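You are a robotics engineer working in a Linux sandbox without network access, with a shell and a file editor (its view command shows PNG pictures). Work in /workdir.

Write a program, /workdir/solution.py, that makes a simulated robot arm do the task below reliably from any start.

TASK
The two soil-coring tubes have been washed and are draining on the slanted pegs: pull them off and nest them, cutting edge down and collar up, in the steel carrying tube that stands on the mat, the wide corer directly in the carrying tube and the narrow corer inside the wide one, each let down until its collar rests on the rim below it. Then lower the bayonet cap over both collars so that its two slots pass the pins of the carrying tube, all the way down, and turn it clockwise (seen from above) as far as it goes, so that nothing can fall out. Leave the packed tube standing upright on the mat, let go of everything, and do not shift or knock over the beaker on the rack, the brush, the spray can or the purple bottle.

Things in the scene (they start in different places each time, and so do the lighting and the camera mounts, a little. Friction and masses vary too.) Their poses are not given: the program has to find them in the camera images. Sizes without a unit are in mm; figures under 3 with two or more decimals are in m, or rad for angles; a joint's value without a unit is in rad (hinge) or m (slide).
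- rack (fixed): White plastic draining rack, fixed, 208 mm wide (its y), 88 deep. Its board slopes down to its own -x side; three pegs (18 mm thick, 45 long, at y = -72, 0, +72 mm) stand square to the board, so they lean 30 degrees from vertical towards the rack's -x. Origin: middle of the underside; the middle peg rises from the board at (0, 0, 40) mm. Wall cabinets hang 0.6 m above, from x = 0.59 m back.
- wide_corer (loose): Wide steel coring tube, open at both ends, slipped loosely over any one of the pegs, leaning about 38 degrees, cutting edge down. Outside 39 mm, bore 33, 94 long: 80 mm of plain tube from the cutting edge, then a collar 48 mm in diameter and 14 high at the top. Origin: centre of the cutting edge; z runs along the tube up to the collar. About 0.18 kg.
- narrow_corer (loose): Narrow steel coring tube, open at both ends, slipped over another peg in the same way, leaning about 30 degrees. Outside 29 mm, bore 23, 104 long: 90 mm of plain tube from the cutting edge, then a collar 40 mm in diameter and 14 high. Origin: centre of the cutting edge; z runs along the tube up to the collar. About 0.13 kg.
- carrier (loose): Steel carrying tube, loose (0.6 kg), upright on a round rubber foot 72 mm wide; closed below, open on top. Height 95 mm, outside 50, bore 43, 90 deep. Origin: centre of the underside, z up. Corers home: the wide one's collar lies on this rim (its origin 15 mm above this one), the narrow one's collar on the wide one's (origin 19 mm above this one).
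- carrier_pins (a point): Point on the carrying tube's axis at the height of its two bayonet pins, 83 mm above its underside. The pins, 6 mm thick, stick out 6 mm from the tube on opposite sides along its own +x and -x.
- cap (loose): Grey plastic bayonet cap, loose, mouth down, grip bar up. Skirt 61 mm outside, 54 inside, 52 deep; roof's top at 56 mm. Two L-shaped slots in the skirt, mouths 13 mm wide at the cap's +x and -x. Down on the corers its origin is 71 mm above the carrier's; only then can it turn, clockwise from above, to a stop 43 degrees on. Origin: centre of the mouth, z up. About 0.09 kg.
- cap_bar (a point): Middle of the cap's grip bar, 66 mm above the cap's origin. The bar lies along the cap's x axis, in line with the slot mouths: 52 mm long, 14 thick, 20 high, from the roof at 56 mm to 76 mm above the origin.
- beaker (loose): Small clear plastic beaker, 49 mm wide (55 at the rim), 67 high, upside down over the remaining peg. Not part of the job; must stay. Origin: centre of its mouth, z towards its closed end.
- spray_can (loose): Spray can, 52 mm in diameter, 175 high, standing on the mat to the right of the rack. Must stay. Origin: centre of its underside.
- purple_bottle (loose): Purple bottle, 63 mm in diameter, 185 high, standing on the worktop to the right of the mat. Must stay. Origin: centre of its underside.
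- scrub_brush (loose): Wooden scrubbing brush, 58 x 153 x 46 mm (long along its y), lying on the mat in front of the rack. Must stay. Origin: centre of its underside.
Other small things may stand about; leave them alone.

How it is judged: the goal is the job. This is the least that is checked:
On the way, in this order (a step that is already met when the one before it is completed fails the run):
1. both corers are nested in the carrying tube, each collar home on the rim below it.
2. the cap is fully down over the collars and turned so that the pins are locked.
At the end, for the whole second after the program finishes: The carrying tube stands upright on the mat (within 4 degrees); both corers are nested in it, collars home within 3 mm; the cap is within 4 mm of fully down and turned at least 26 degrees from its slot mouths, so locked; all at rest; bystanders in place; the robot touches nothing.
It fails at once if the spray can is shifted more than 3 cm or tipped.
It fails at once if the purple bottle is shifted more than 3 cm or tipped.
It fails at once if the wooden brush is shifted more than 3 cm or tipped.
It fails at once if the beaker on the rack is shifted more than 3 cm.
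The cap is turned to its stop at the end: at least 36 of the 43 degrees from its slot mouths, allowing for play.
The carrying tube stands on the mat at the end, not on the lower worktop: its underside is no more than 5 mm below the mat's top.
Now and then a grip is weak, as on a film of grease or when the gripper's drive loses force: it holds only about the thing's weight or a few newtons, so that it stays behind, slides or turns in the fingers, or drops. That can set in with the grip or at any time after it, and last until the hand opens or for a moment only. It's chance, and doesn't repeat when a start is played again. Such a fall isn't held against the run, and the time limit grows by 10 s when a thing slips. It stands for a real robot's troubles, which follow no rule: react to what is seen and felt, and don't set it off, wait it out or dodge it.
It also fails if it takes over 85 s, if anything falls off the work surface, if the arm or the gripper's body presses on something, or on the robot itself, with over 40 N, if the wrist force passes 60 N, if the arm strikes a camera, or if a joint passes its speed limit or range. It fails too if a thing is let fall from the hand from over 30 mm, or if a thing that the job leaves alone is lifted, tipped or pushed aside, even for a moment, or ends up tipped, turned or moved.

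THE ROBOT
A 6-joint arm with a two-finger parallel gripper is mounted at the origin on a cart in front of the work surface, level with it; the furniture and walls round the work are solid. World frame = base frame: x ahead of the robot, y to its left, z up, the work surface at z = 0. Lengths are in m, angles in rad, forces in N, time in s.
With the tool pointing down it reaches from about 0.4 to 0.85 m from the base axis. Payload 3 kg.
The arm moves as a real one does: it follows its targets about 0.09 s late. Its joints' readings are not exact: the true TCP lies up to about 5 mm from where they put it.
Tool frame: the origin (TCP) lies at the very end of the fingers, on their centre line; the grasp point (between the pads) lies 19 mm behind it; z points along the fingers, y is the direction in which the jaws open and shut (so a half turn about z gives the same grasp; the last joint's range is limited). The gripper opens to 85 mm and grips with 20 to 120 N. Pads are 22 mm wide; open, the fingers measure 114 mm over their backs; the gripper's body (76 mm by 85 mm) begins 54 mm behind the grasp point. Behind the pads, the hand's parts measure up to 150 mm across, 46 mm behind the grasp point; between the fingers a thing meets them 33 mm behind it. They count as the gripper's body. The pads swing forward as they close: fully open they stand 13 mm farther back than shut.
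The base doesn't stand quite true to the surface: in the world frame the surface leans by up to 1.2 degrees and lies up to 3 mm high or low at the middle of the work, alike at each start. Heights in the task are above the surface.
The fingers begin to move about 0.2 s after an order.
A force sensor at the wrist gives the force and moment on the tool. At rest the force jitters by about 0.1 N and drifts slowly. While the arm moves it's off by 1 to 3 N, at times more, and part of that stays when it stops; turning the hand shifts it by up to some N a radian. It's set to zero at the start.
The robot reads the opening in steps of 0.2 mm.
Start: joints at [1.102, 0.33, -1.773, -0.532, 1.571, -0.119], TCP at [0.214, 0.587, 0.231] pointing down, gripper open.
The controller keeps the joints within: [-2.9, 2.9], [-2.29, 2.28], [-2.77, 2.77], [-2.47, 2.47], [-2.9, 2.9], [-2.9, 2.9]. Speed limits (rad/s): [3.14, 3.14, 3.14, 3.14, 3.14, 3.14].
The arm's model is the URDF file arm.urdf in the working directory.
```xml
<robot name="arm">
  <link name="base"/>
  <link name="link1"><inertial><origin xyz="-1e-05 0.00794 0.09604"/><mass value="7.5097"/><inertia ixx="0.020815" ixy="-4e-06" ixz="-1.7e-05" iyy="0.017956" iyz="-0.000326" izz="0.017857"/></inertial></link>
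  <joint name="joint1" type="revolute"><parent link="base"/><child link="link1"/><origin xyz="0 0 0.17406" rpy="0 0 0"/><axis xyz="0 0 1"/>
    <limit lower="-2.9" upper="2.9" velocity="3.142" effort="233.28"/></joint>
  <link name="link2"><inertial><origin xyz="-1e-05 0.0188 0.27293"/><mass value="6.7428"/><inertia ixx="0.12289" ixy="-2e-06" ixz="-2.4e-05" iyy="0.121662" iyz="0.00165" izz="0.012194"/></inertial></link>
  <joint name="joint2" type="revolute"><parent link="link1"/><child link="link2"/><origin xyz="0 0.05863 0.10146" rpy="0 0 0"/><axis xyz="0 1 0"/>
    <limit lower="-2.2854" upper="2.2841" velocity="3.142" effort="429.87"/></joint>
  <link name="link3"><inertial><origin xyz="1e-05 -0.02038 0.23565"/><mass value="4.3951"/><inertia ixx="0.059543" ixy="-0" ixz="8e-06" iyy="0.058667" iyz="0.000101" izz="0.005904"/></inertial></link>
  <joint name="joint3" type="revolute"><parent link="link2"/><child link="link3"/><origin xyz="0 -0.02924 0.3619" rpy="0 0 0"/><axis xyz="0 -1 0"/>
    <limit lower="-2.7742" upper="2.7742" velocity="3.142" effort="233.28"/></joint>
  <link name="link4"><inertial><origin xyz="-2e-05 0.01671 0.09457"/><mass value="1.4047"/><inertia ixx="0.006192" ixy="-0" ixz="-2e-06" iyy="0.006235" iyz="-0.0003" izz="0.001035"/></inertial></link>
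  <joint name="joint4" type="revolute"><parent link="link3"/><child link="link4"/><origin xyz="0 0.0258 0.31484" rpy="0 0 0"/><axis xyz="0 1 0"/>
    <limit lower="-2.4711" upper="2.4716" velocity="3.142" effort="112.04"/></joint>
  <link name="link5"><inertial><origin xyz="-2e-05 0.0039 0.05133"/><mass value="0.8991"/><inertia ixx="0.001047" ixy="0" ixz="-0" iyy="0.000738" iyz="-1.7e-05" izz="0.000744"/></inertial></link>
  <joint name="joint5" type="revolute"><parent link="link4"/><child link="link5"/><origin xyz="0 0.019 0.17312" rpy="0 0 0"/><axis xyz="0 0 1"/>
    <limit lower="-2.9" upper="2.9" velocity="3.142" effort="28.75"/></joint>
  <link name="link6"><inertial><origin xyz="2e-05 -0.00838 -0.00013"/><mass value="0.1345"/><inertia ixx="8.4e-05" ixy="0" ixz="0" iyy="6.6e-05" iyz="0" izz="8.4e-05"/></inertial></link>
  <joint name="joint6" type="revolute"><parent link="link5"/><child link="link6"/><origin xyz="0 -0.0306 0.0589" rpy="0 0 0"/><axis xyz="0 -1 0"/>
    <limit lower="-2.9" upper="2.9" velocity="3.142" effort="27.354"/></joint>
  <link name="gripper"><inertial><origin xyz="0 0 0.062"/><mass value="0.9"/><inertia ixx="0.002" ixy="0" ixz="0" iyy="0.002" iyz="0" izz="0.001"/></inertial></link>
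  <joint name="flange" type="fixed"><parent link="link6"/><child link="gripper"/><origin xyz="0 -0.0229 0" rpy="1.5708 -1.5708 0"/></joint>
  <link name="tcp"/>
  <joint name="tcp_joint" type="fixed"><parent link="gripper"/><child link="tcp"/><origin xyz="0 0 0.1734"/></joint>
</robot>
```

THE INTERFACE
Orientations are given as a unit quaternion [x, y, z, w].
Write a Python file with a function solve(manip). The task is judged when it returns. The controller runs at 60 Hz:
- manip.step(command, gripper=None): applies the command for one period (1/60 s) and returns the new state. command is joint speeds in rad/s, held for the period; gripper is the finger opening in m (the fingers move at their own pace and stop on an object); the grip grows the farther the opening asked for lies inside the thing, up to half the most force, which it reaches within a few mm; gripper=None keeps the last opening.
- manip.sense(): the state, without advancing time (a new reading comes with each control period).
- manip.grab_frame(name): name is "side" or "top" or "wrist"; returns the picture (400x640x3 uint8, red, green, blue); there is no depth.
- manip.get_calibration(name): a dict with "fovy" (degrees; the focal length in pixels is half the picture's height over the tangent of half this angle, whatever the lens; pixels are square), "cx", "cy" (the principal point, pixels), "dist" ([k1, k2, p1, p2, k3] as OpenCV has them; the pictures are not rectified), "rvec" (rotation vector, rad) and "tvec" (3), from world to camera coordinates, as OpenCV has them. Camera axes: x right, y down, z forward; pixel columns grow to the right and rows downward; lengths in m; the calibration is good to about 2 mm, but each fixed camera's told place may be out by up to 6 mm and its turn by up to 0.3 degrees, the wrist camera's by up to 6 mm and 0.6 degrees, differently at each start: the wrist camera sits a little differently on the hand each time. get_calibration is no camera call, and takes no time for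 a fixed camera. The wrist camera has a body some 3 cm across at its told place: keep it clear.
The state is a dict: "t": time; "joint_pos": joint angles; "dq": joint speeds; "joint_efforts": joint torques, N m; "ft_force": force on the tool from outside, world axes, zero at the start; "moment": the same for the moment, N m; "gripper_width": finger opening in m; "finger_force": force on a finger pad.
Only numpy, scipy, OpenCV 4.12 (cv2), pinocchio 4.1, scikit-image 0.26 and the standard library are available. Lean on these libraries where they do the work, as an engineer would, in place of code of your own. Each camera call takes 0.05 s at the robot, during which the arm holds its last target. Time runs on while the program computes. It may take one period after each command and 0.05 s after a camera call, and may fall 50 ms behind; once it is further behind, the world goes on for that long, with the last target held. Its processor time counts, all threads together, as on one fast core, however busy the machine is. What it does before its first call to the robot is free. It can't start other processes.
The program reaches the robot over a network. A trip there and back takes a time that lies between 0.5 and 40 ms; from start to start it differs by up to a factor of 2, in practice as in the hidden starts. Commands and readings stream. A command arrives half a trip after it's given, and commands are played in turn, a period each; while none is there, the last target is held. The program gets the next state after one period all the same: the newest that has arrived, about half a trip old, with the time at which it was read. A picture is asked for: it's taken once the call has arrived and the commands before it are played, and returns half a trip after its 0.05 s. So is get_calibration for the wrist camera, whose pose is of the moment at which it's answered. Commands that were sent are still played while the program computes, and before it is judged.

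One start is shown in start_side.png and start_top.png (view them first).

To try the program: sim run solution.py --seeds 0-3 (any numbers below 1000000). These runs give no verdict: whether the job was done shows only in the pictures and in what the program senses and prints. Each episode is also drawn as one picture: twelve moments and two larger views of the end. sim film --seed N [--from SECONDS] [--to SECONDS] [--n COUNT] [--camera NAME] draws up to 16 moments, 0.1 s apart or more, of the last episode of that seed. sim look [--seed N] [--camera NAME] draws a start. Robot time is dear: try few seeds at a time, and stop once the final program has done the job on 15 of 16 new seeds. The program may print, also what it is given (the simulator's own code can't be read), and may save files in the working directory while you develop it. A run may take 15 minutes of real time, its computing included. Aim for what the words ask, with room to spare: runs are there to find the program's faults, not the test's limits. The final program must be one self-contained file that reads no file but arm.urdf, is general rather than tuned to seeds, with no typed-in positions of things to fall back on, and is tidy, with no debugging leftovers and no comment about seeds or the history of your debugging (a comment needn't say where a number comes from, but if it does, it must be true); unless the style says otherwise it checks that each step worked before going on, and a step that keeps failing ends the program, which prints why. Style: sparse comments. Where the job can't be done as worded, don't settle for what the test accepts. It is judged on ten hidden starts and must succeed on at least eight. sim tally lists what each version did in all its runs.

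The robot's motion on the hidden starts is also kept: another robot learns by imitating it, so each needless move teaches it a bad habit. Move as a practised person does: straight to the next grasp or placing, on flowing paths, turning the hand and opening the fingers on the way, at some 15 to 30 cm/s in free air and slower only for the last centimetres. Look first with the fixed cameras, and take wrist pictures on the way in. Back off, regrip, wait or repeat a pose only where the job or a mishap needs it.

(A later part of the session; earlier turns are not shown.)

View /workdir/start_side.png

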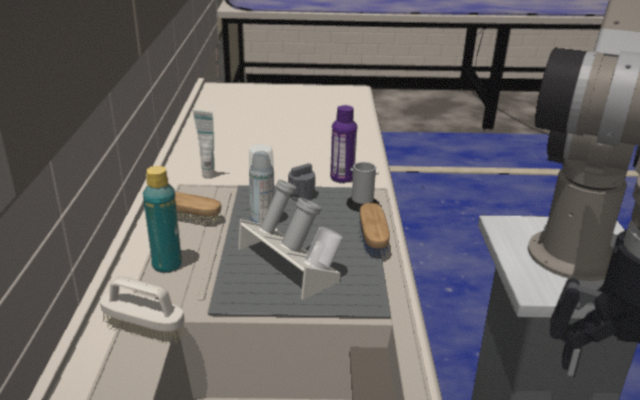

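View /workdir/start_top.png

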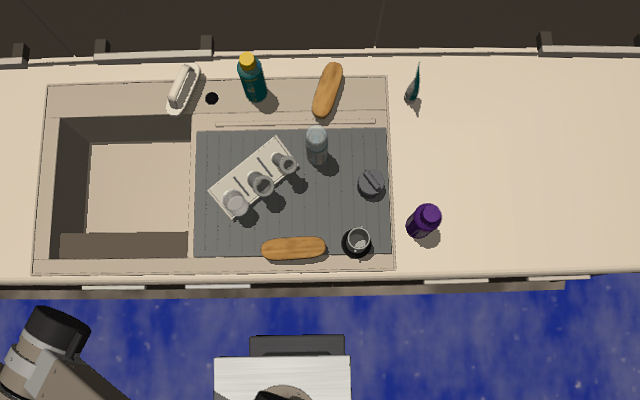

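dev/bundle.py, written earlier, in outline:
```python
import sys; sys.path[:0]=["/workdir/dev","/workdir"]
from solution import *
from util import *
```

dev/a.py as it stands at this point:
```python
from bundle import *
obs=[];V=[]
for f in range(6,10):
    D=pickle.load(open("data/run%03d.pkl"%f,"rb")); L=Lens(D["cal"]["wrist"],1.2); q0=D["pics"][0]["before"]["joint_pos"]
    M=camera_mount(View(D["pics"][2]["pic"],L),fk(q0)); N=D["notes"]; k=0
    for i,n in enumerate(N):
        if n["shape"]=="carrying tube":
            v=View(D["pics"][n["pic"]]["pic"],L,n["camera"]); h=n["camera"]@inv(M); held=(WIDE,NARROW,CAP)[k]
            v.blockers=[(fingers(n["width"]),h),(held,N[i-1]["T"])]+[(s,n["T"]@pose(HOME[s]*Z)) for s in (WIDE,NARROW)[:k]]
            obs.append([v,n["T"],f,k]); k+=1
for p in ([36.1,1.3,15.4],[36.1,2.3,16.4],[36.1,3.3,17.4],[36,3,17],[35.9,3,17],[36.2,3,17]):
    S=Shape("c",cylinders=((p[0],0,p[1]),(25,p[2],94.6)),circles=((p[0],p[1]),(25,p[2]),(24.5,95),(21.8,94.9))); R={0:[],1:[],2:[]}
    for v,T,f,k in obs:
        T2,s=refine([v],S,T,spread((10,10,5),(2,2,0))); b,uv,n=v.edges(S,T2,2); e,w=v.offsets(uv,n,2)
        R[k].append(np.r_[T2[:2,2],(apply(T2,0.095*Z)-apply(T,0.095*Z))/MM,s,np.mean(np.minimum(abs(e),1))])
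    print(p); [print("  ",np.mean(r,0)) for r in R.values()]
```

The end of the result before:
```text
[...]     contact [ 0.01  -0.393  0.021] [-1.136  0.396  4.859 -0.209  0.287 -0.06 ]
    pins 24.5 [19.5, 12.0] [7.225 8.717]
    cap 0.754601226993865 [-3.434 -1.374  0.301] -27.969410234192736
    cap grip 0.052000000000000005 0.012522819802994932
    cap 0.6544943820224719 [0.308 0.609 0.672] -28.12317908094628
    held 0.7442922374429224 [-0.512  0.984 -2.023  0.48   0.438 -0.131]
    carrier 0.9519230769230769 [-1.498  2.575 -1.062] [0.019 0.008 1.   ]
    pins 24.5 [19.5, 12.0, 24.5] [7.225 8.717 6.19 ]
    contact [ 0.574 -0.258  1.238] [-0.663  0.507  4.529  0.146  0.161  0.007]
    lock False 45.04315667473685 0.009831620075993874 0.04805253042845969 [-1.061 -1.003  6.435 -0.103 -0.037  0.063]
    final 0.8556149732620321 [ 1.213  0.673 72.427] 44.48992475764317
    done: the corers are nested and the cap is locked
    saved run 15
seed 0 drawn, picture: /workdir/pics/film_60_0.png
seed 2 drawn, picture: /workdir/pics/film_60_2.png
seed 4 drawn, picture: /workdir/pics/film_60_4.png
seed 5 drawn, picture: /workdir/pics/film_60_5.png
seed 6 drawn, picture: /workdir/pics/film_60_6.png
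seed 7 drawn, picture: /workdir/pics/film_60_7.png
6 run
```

```bash
cd /workdir; cat > dev/pins.py <<'E'
from bundle import *
def views(f):
    D=pickle.load(open("data/run%03d.pkl"%f,"rb")); L=Lens(D["cal"]["wrist"],1.2); q0=D["pics"][0]["before"]["joint_pos"]
    M=camera_mount(View(D["pics"][2]["pic"],L),fk(q0)); N=D["notes"]; out=[]; names={s.name:s for s in (WIDE,NARROW,CAP)}
    for i,n in enumerate(N):
        if n["shape"]=="carrying tube" and N[i-1]["shape"] in names:
            v=View(D["pics"][n["pic"]]["pic"],L,n["camera"]); h=n["camera"]@inv(M); held=names[N[i-1]["shape"]]; k=list(names.values()).index(held)
            v.blockers=[(fingers(n["width"]),h),(held,N[i-1]["T"])]+[(s,n["T"]@pose(HOME[s]*Z)) for s in (WIDE,NARROW)[:k]]
            out.append((v,n["T"]))
    return out,D
if __name__=="__main__":
  ims=[]; yaws=np.arange(-90,90,0.5)*DEG
  for f in map(int,sys.argv[1:]):
    V,D=views(f); plot=np.full((480,480,3),255,np.uint8)
    for (v,T),c in zip(V[:3],((255,0,0),(0,160,0),(0,0,255))):
        m=pin_matches(v,T,yaws); cv2.polylines(plot,[np.c_[240+yaws/DEG*2.6,380-m*14].astype(np.int32)],False,c)
        u=v.project(apply(T,0.083*Z)).astype(int); im=draw(v,[],3,(u[0]-80,u[1]-80,u[0]+80,u[1]+80),1.6)
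        for s in (-1,1): cv2.circle(im,tuple(((v.project(apply(T@turn(yaws[m.argmax()]*Z),np.array([s*.028,0,.083])))-u+80.5)*3).astype(int).tolist()),2,(255,0,0),-1)
        ims.append(im)
    ims.append(plot)
  sheet(ims,4)
E
python dev/pins.py 15 12 13 9
```

View /workdir/pics/t.png

View /workdir/pics/film_60_7.png

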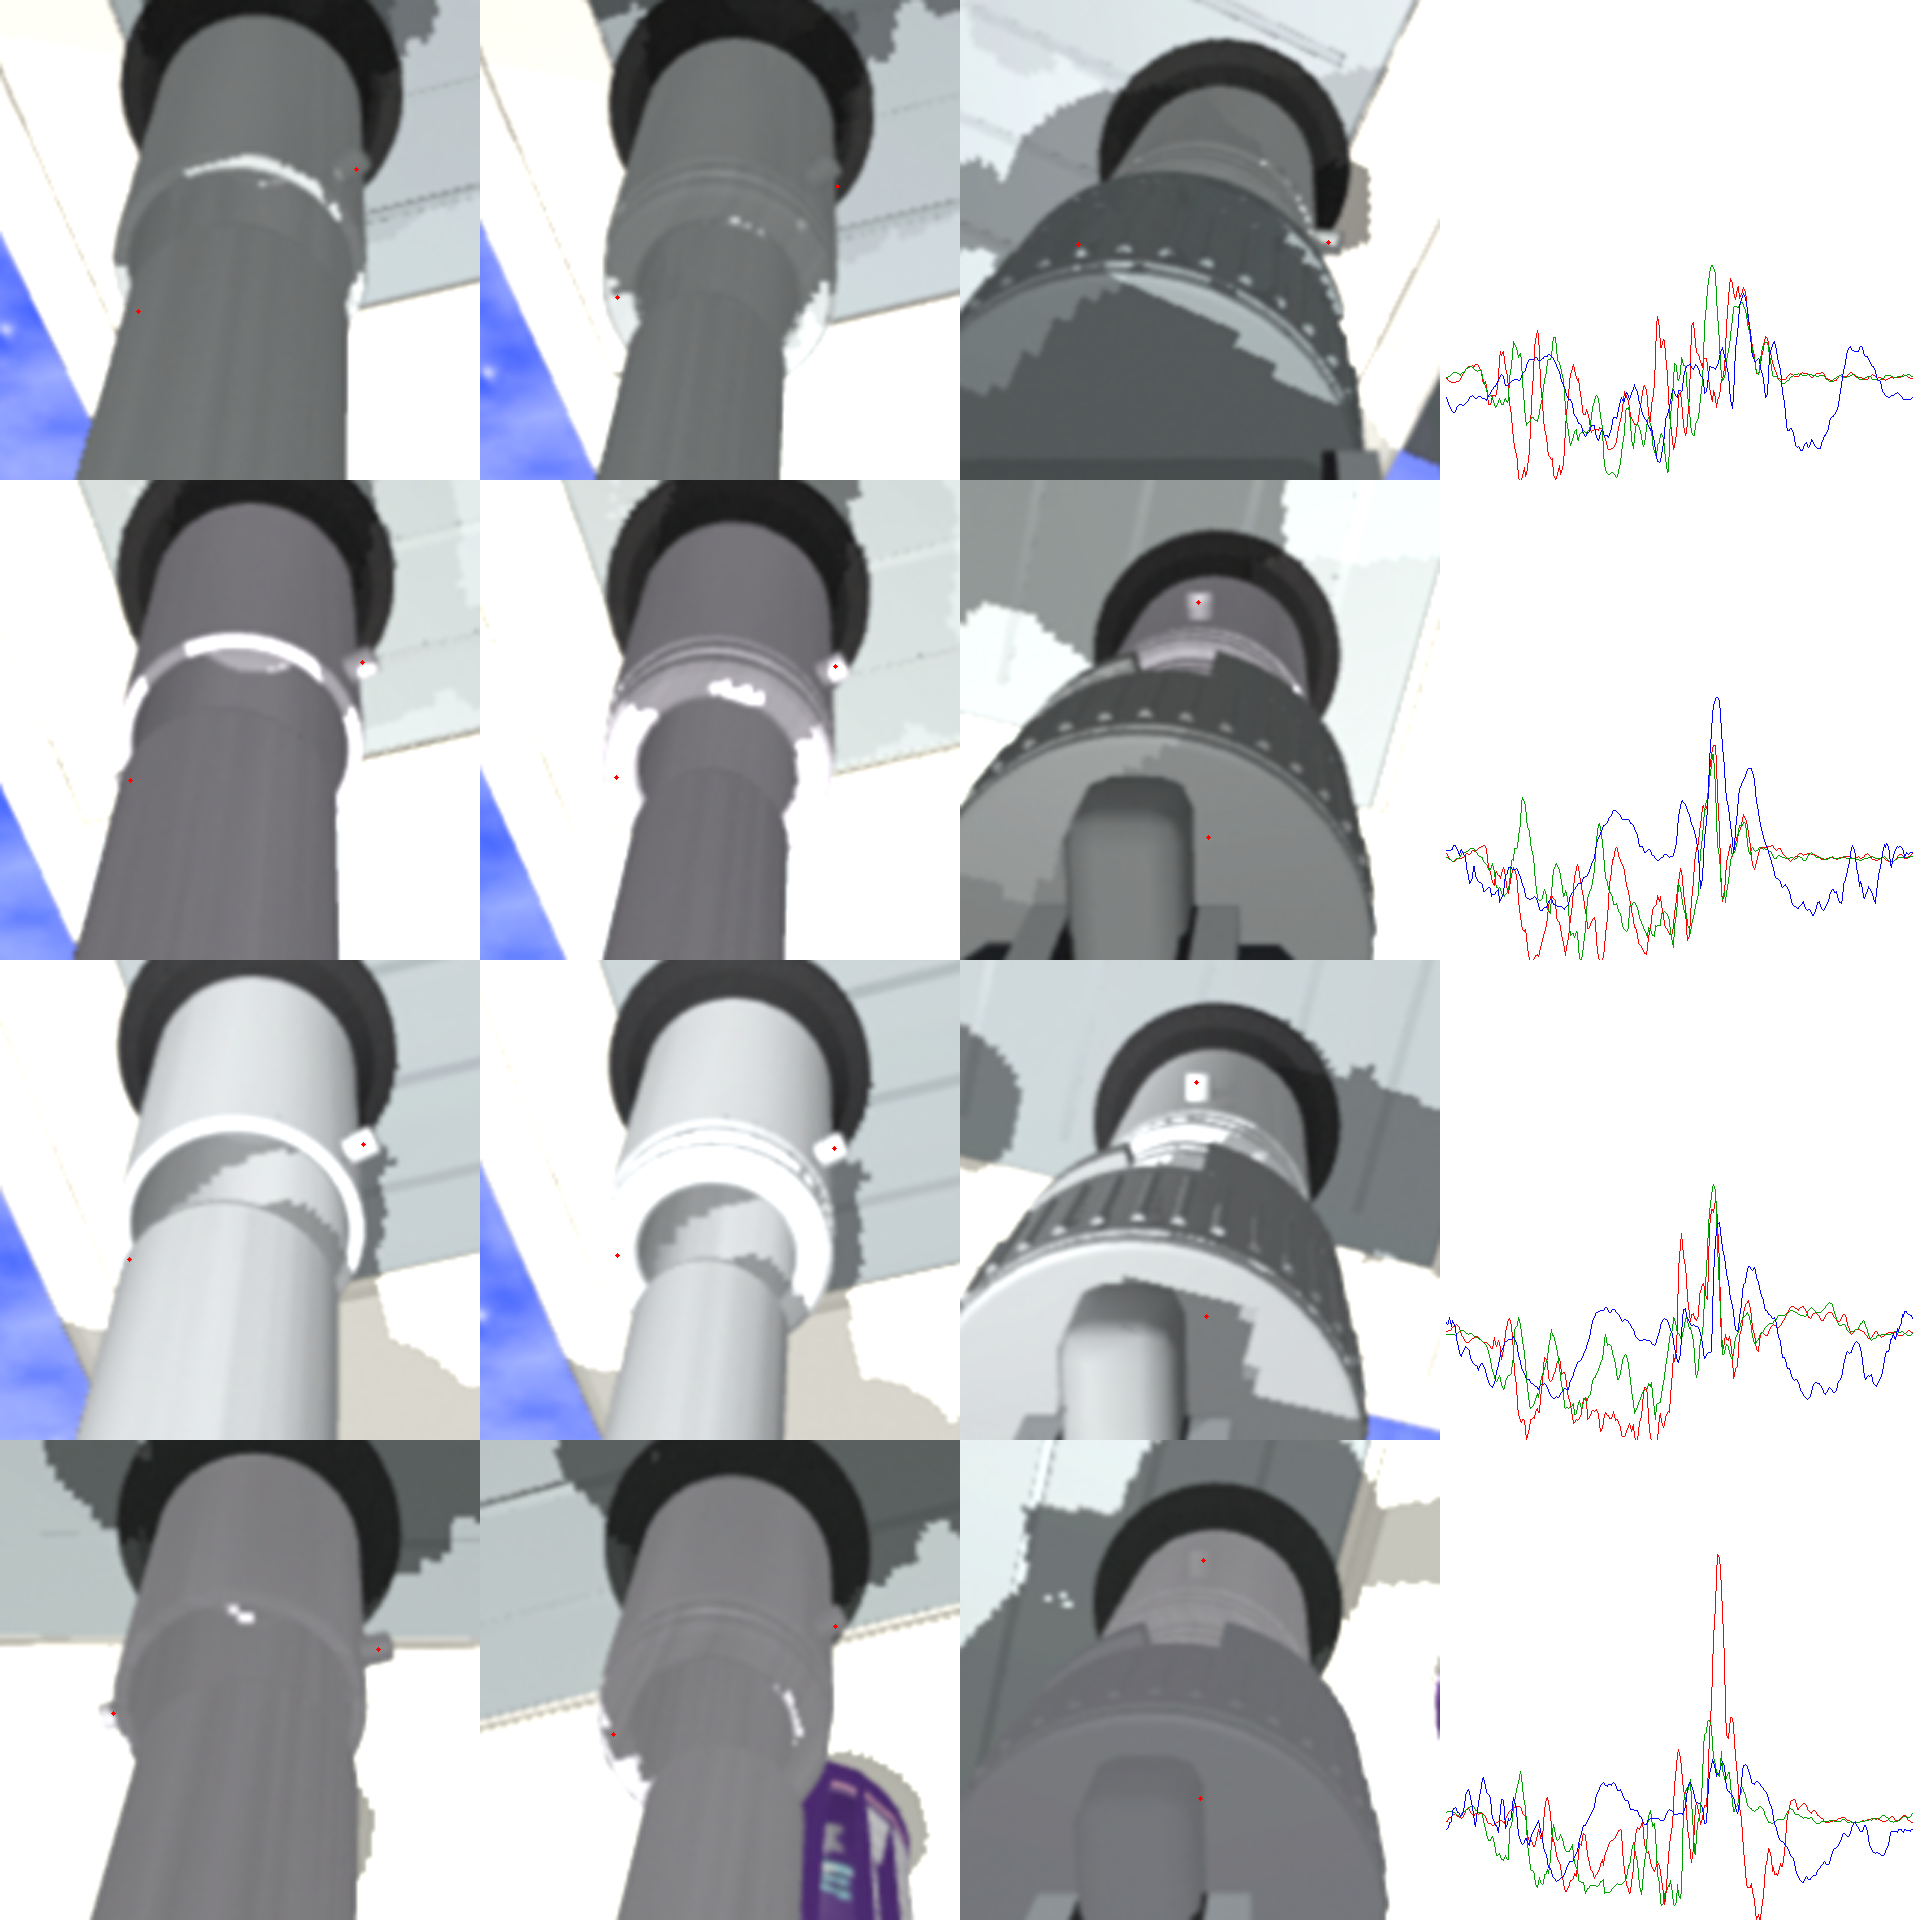

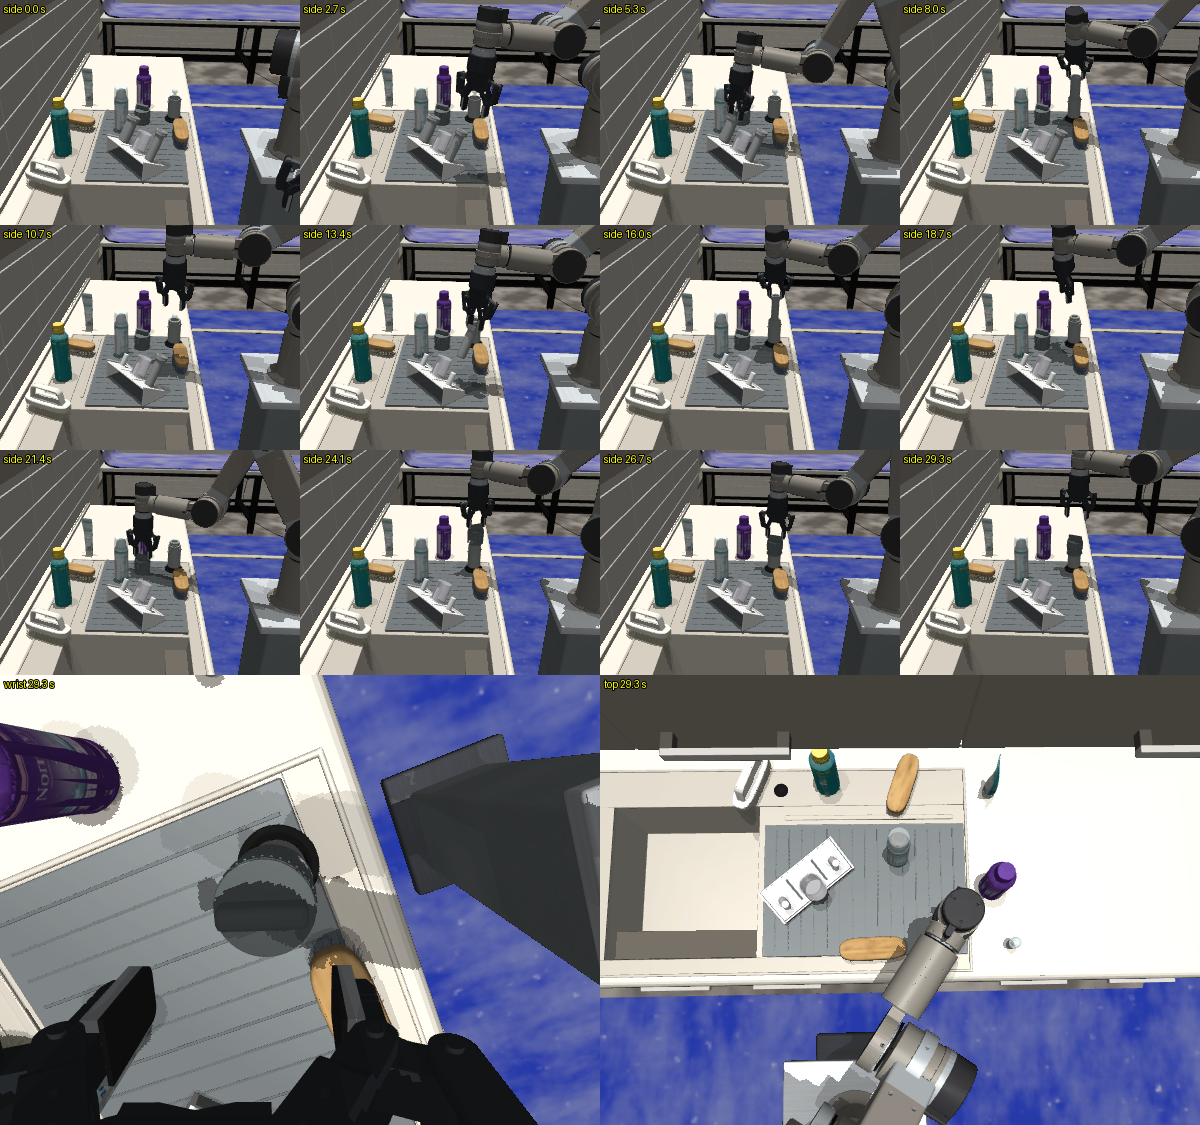

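```bash
cd /workdir; cat > dev/a.py <<'E'
from bundle import *
yaws=np.arange(-90,90,0.5)*DEG
def est(D,names):
    top,side=names
    S,_=survey(top,side); ms=[]
    for v in (top,side):
        T,_=settle([v],CARRIER,S[CARRIER],grid(16*MM if v is side else 2*MM,MM,*v.camera[:3,:2].T))
        T,s=refine([v],CARRIER,T,spread((5,5,5 if v is side else 0),(0.5,0.5,0)),reaches=(2,2,2),pixels=1.5)
        ms.append(pin_matches(v,T,yaws))
    return [(round(yaws[m.argmax()]/DEG,1),round(float(m.max()),1)) for m in (*ms,ms[0]+ms[1])]
for f,truth in zip((6,7,8,9,10,12,14,15),(-16,-8.5,13.5,15,-26,13,-23.5,24.5)):
    D=pickle.load(open("data/run%03d.pkl"%f,"rb"))
    print(truth,np.array(est(D,[View(D["pics"][k]["pic"],Lens(D["cal"][n],2.5)) for k,n in enumerate(("top","side"))])).ravel())
for i in range(8,40):
    D=load(i); print(i,np.array(est(D,[View(D[n],Lens(D[n+"_cal"],2.5)) for n in ("top","side")])).ravel())
E
python dev/a.py
```

```text
-16 [-17.    9.2 -66.    1.3 -17.    7.2]
-8.5 [ -7.5   8.8 -38.    2.8  62.5   7.1]
13.5 [15.  13.6 69.5  2.  16.  11. ]
15 [16.5  8.2  9.   3.4 15.5  7.6]
-26 [-28.   13.  -43.5   3.9 -29.5  12.5]
13 [14.5  9.2 71.   1.6 14.5  7.5]
-23.5 [-25.5  11.6 -84.    0.8 -25.5  10.4]
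24.5 [27.5  7.7 50.   2.  27.5  7.7]
8 [72.   6.2 15.   3.9 13.5  8.8]
9 [ 5.   8.3 16.   4.7 71.5  7.4]
10 [-27.    5.2 -60.    0.6 -28.5   3.8]
11 [  4.5  13.4 -84.5   5.6  68.    6. ]
12 [35.5  7.9 52.5  5.4 48.   8.1]
13 [24.5  8.3 51.5  1.7 66.   4.1]
14 [-23.   10.4 -31.   10.1 -24.5  17.4]
15 [-37.   12.9 -53.    4.8 -37.   12.3]
16 [-40.   11.  -56.5   3.  -40.5  10.9]
17 [-9.   9.9 70.   1.6 -8.5  9.6]
18 [-31.   13.4 -48.    4.7 -31.   11.2]
19 [39.   7.3 52.   4.1 41.   6. ]
20 [ 8.   7.4 27.   2.1  9.   4.7]
21 [ 1.5 10.2 57.   1.5  1.5 10.1]
22 [-29.   11.7  74.    1.9 -29.   10. ]
23 [-40.   13.1 -52.5   2.6 -40.   10.9]
24 [-10.5   7.9  54.    1.2 -10.5   5.6]
25 [ 9.   9.8 18.   8.4 11.  13.6]
26 [-20.   10.1  67.    1.  -20.    9.3]
27 [-28.   11.2 -38.5   2.5 -28.   12.7]
28 [12.   7.7 77.   2.2 12.   4.9]
29 [-1.   7.8 57.5  1.3 73.5  6.1]
30 [-17.    3.1  82.    4.8  73.5   0.2]
31 [-32.    9.4  67.5   1.6 -32.5   8.4]
32 [16.   0.8 73.5  0.7 15.5  0.7]
33 [38.  10.4 53.   3.6 38.5  8.6]
34 [16.5  9.8 34.   3.9 16.5  9.6]
35 [-17.    7.6  44.    2.2 -17.    8. ]
36 [29.  10.3 50.5  4.2 29.  10.6]
37 [15.5 14.7 34.   4.2 16.  14.8]
38 [ -5.    9.6 -36.5   4.6  78.    6.6]
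39 [-0.5  7.3  0.5  1.3  0.   8.3]
```

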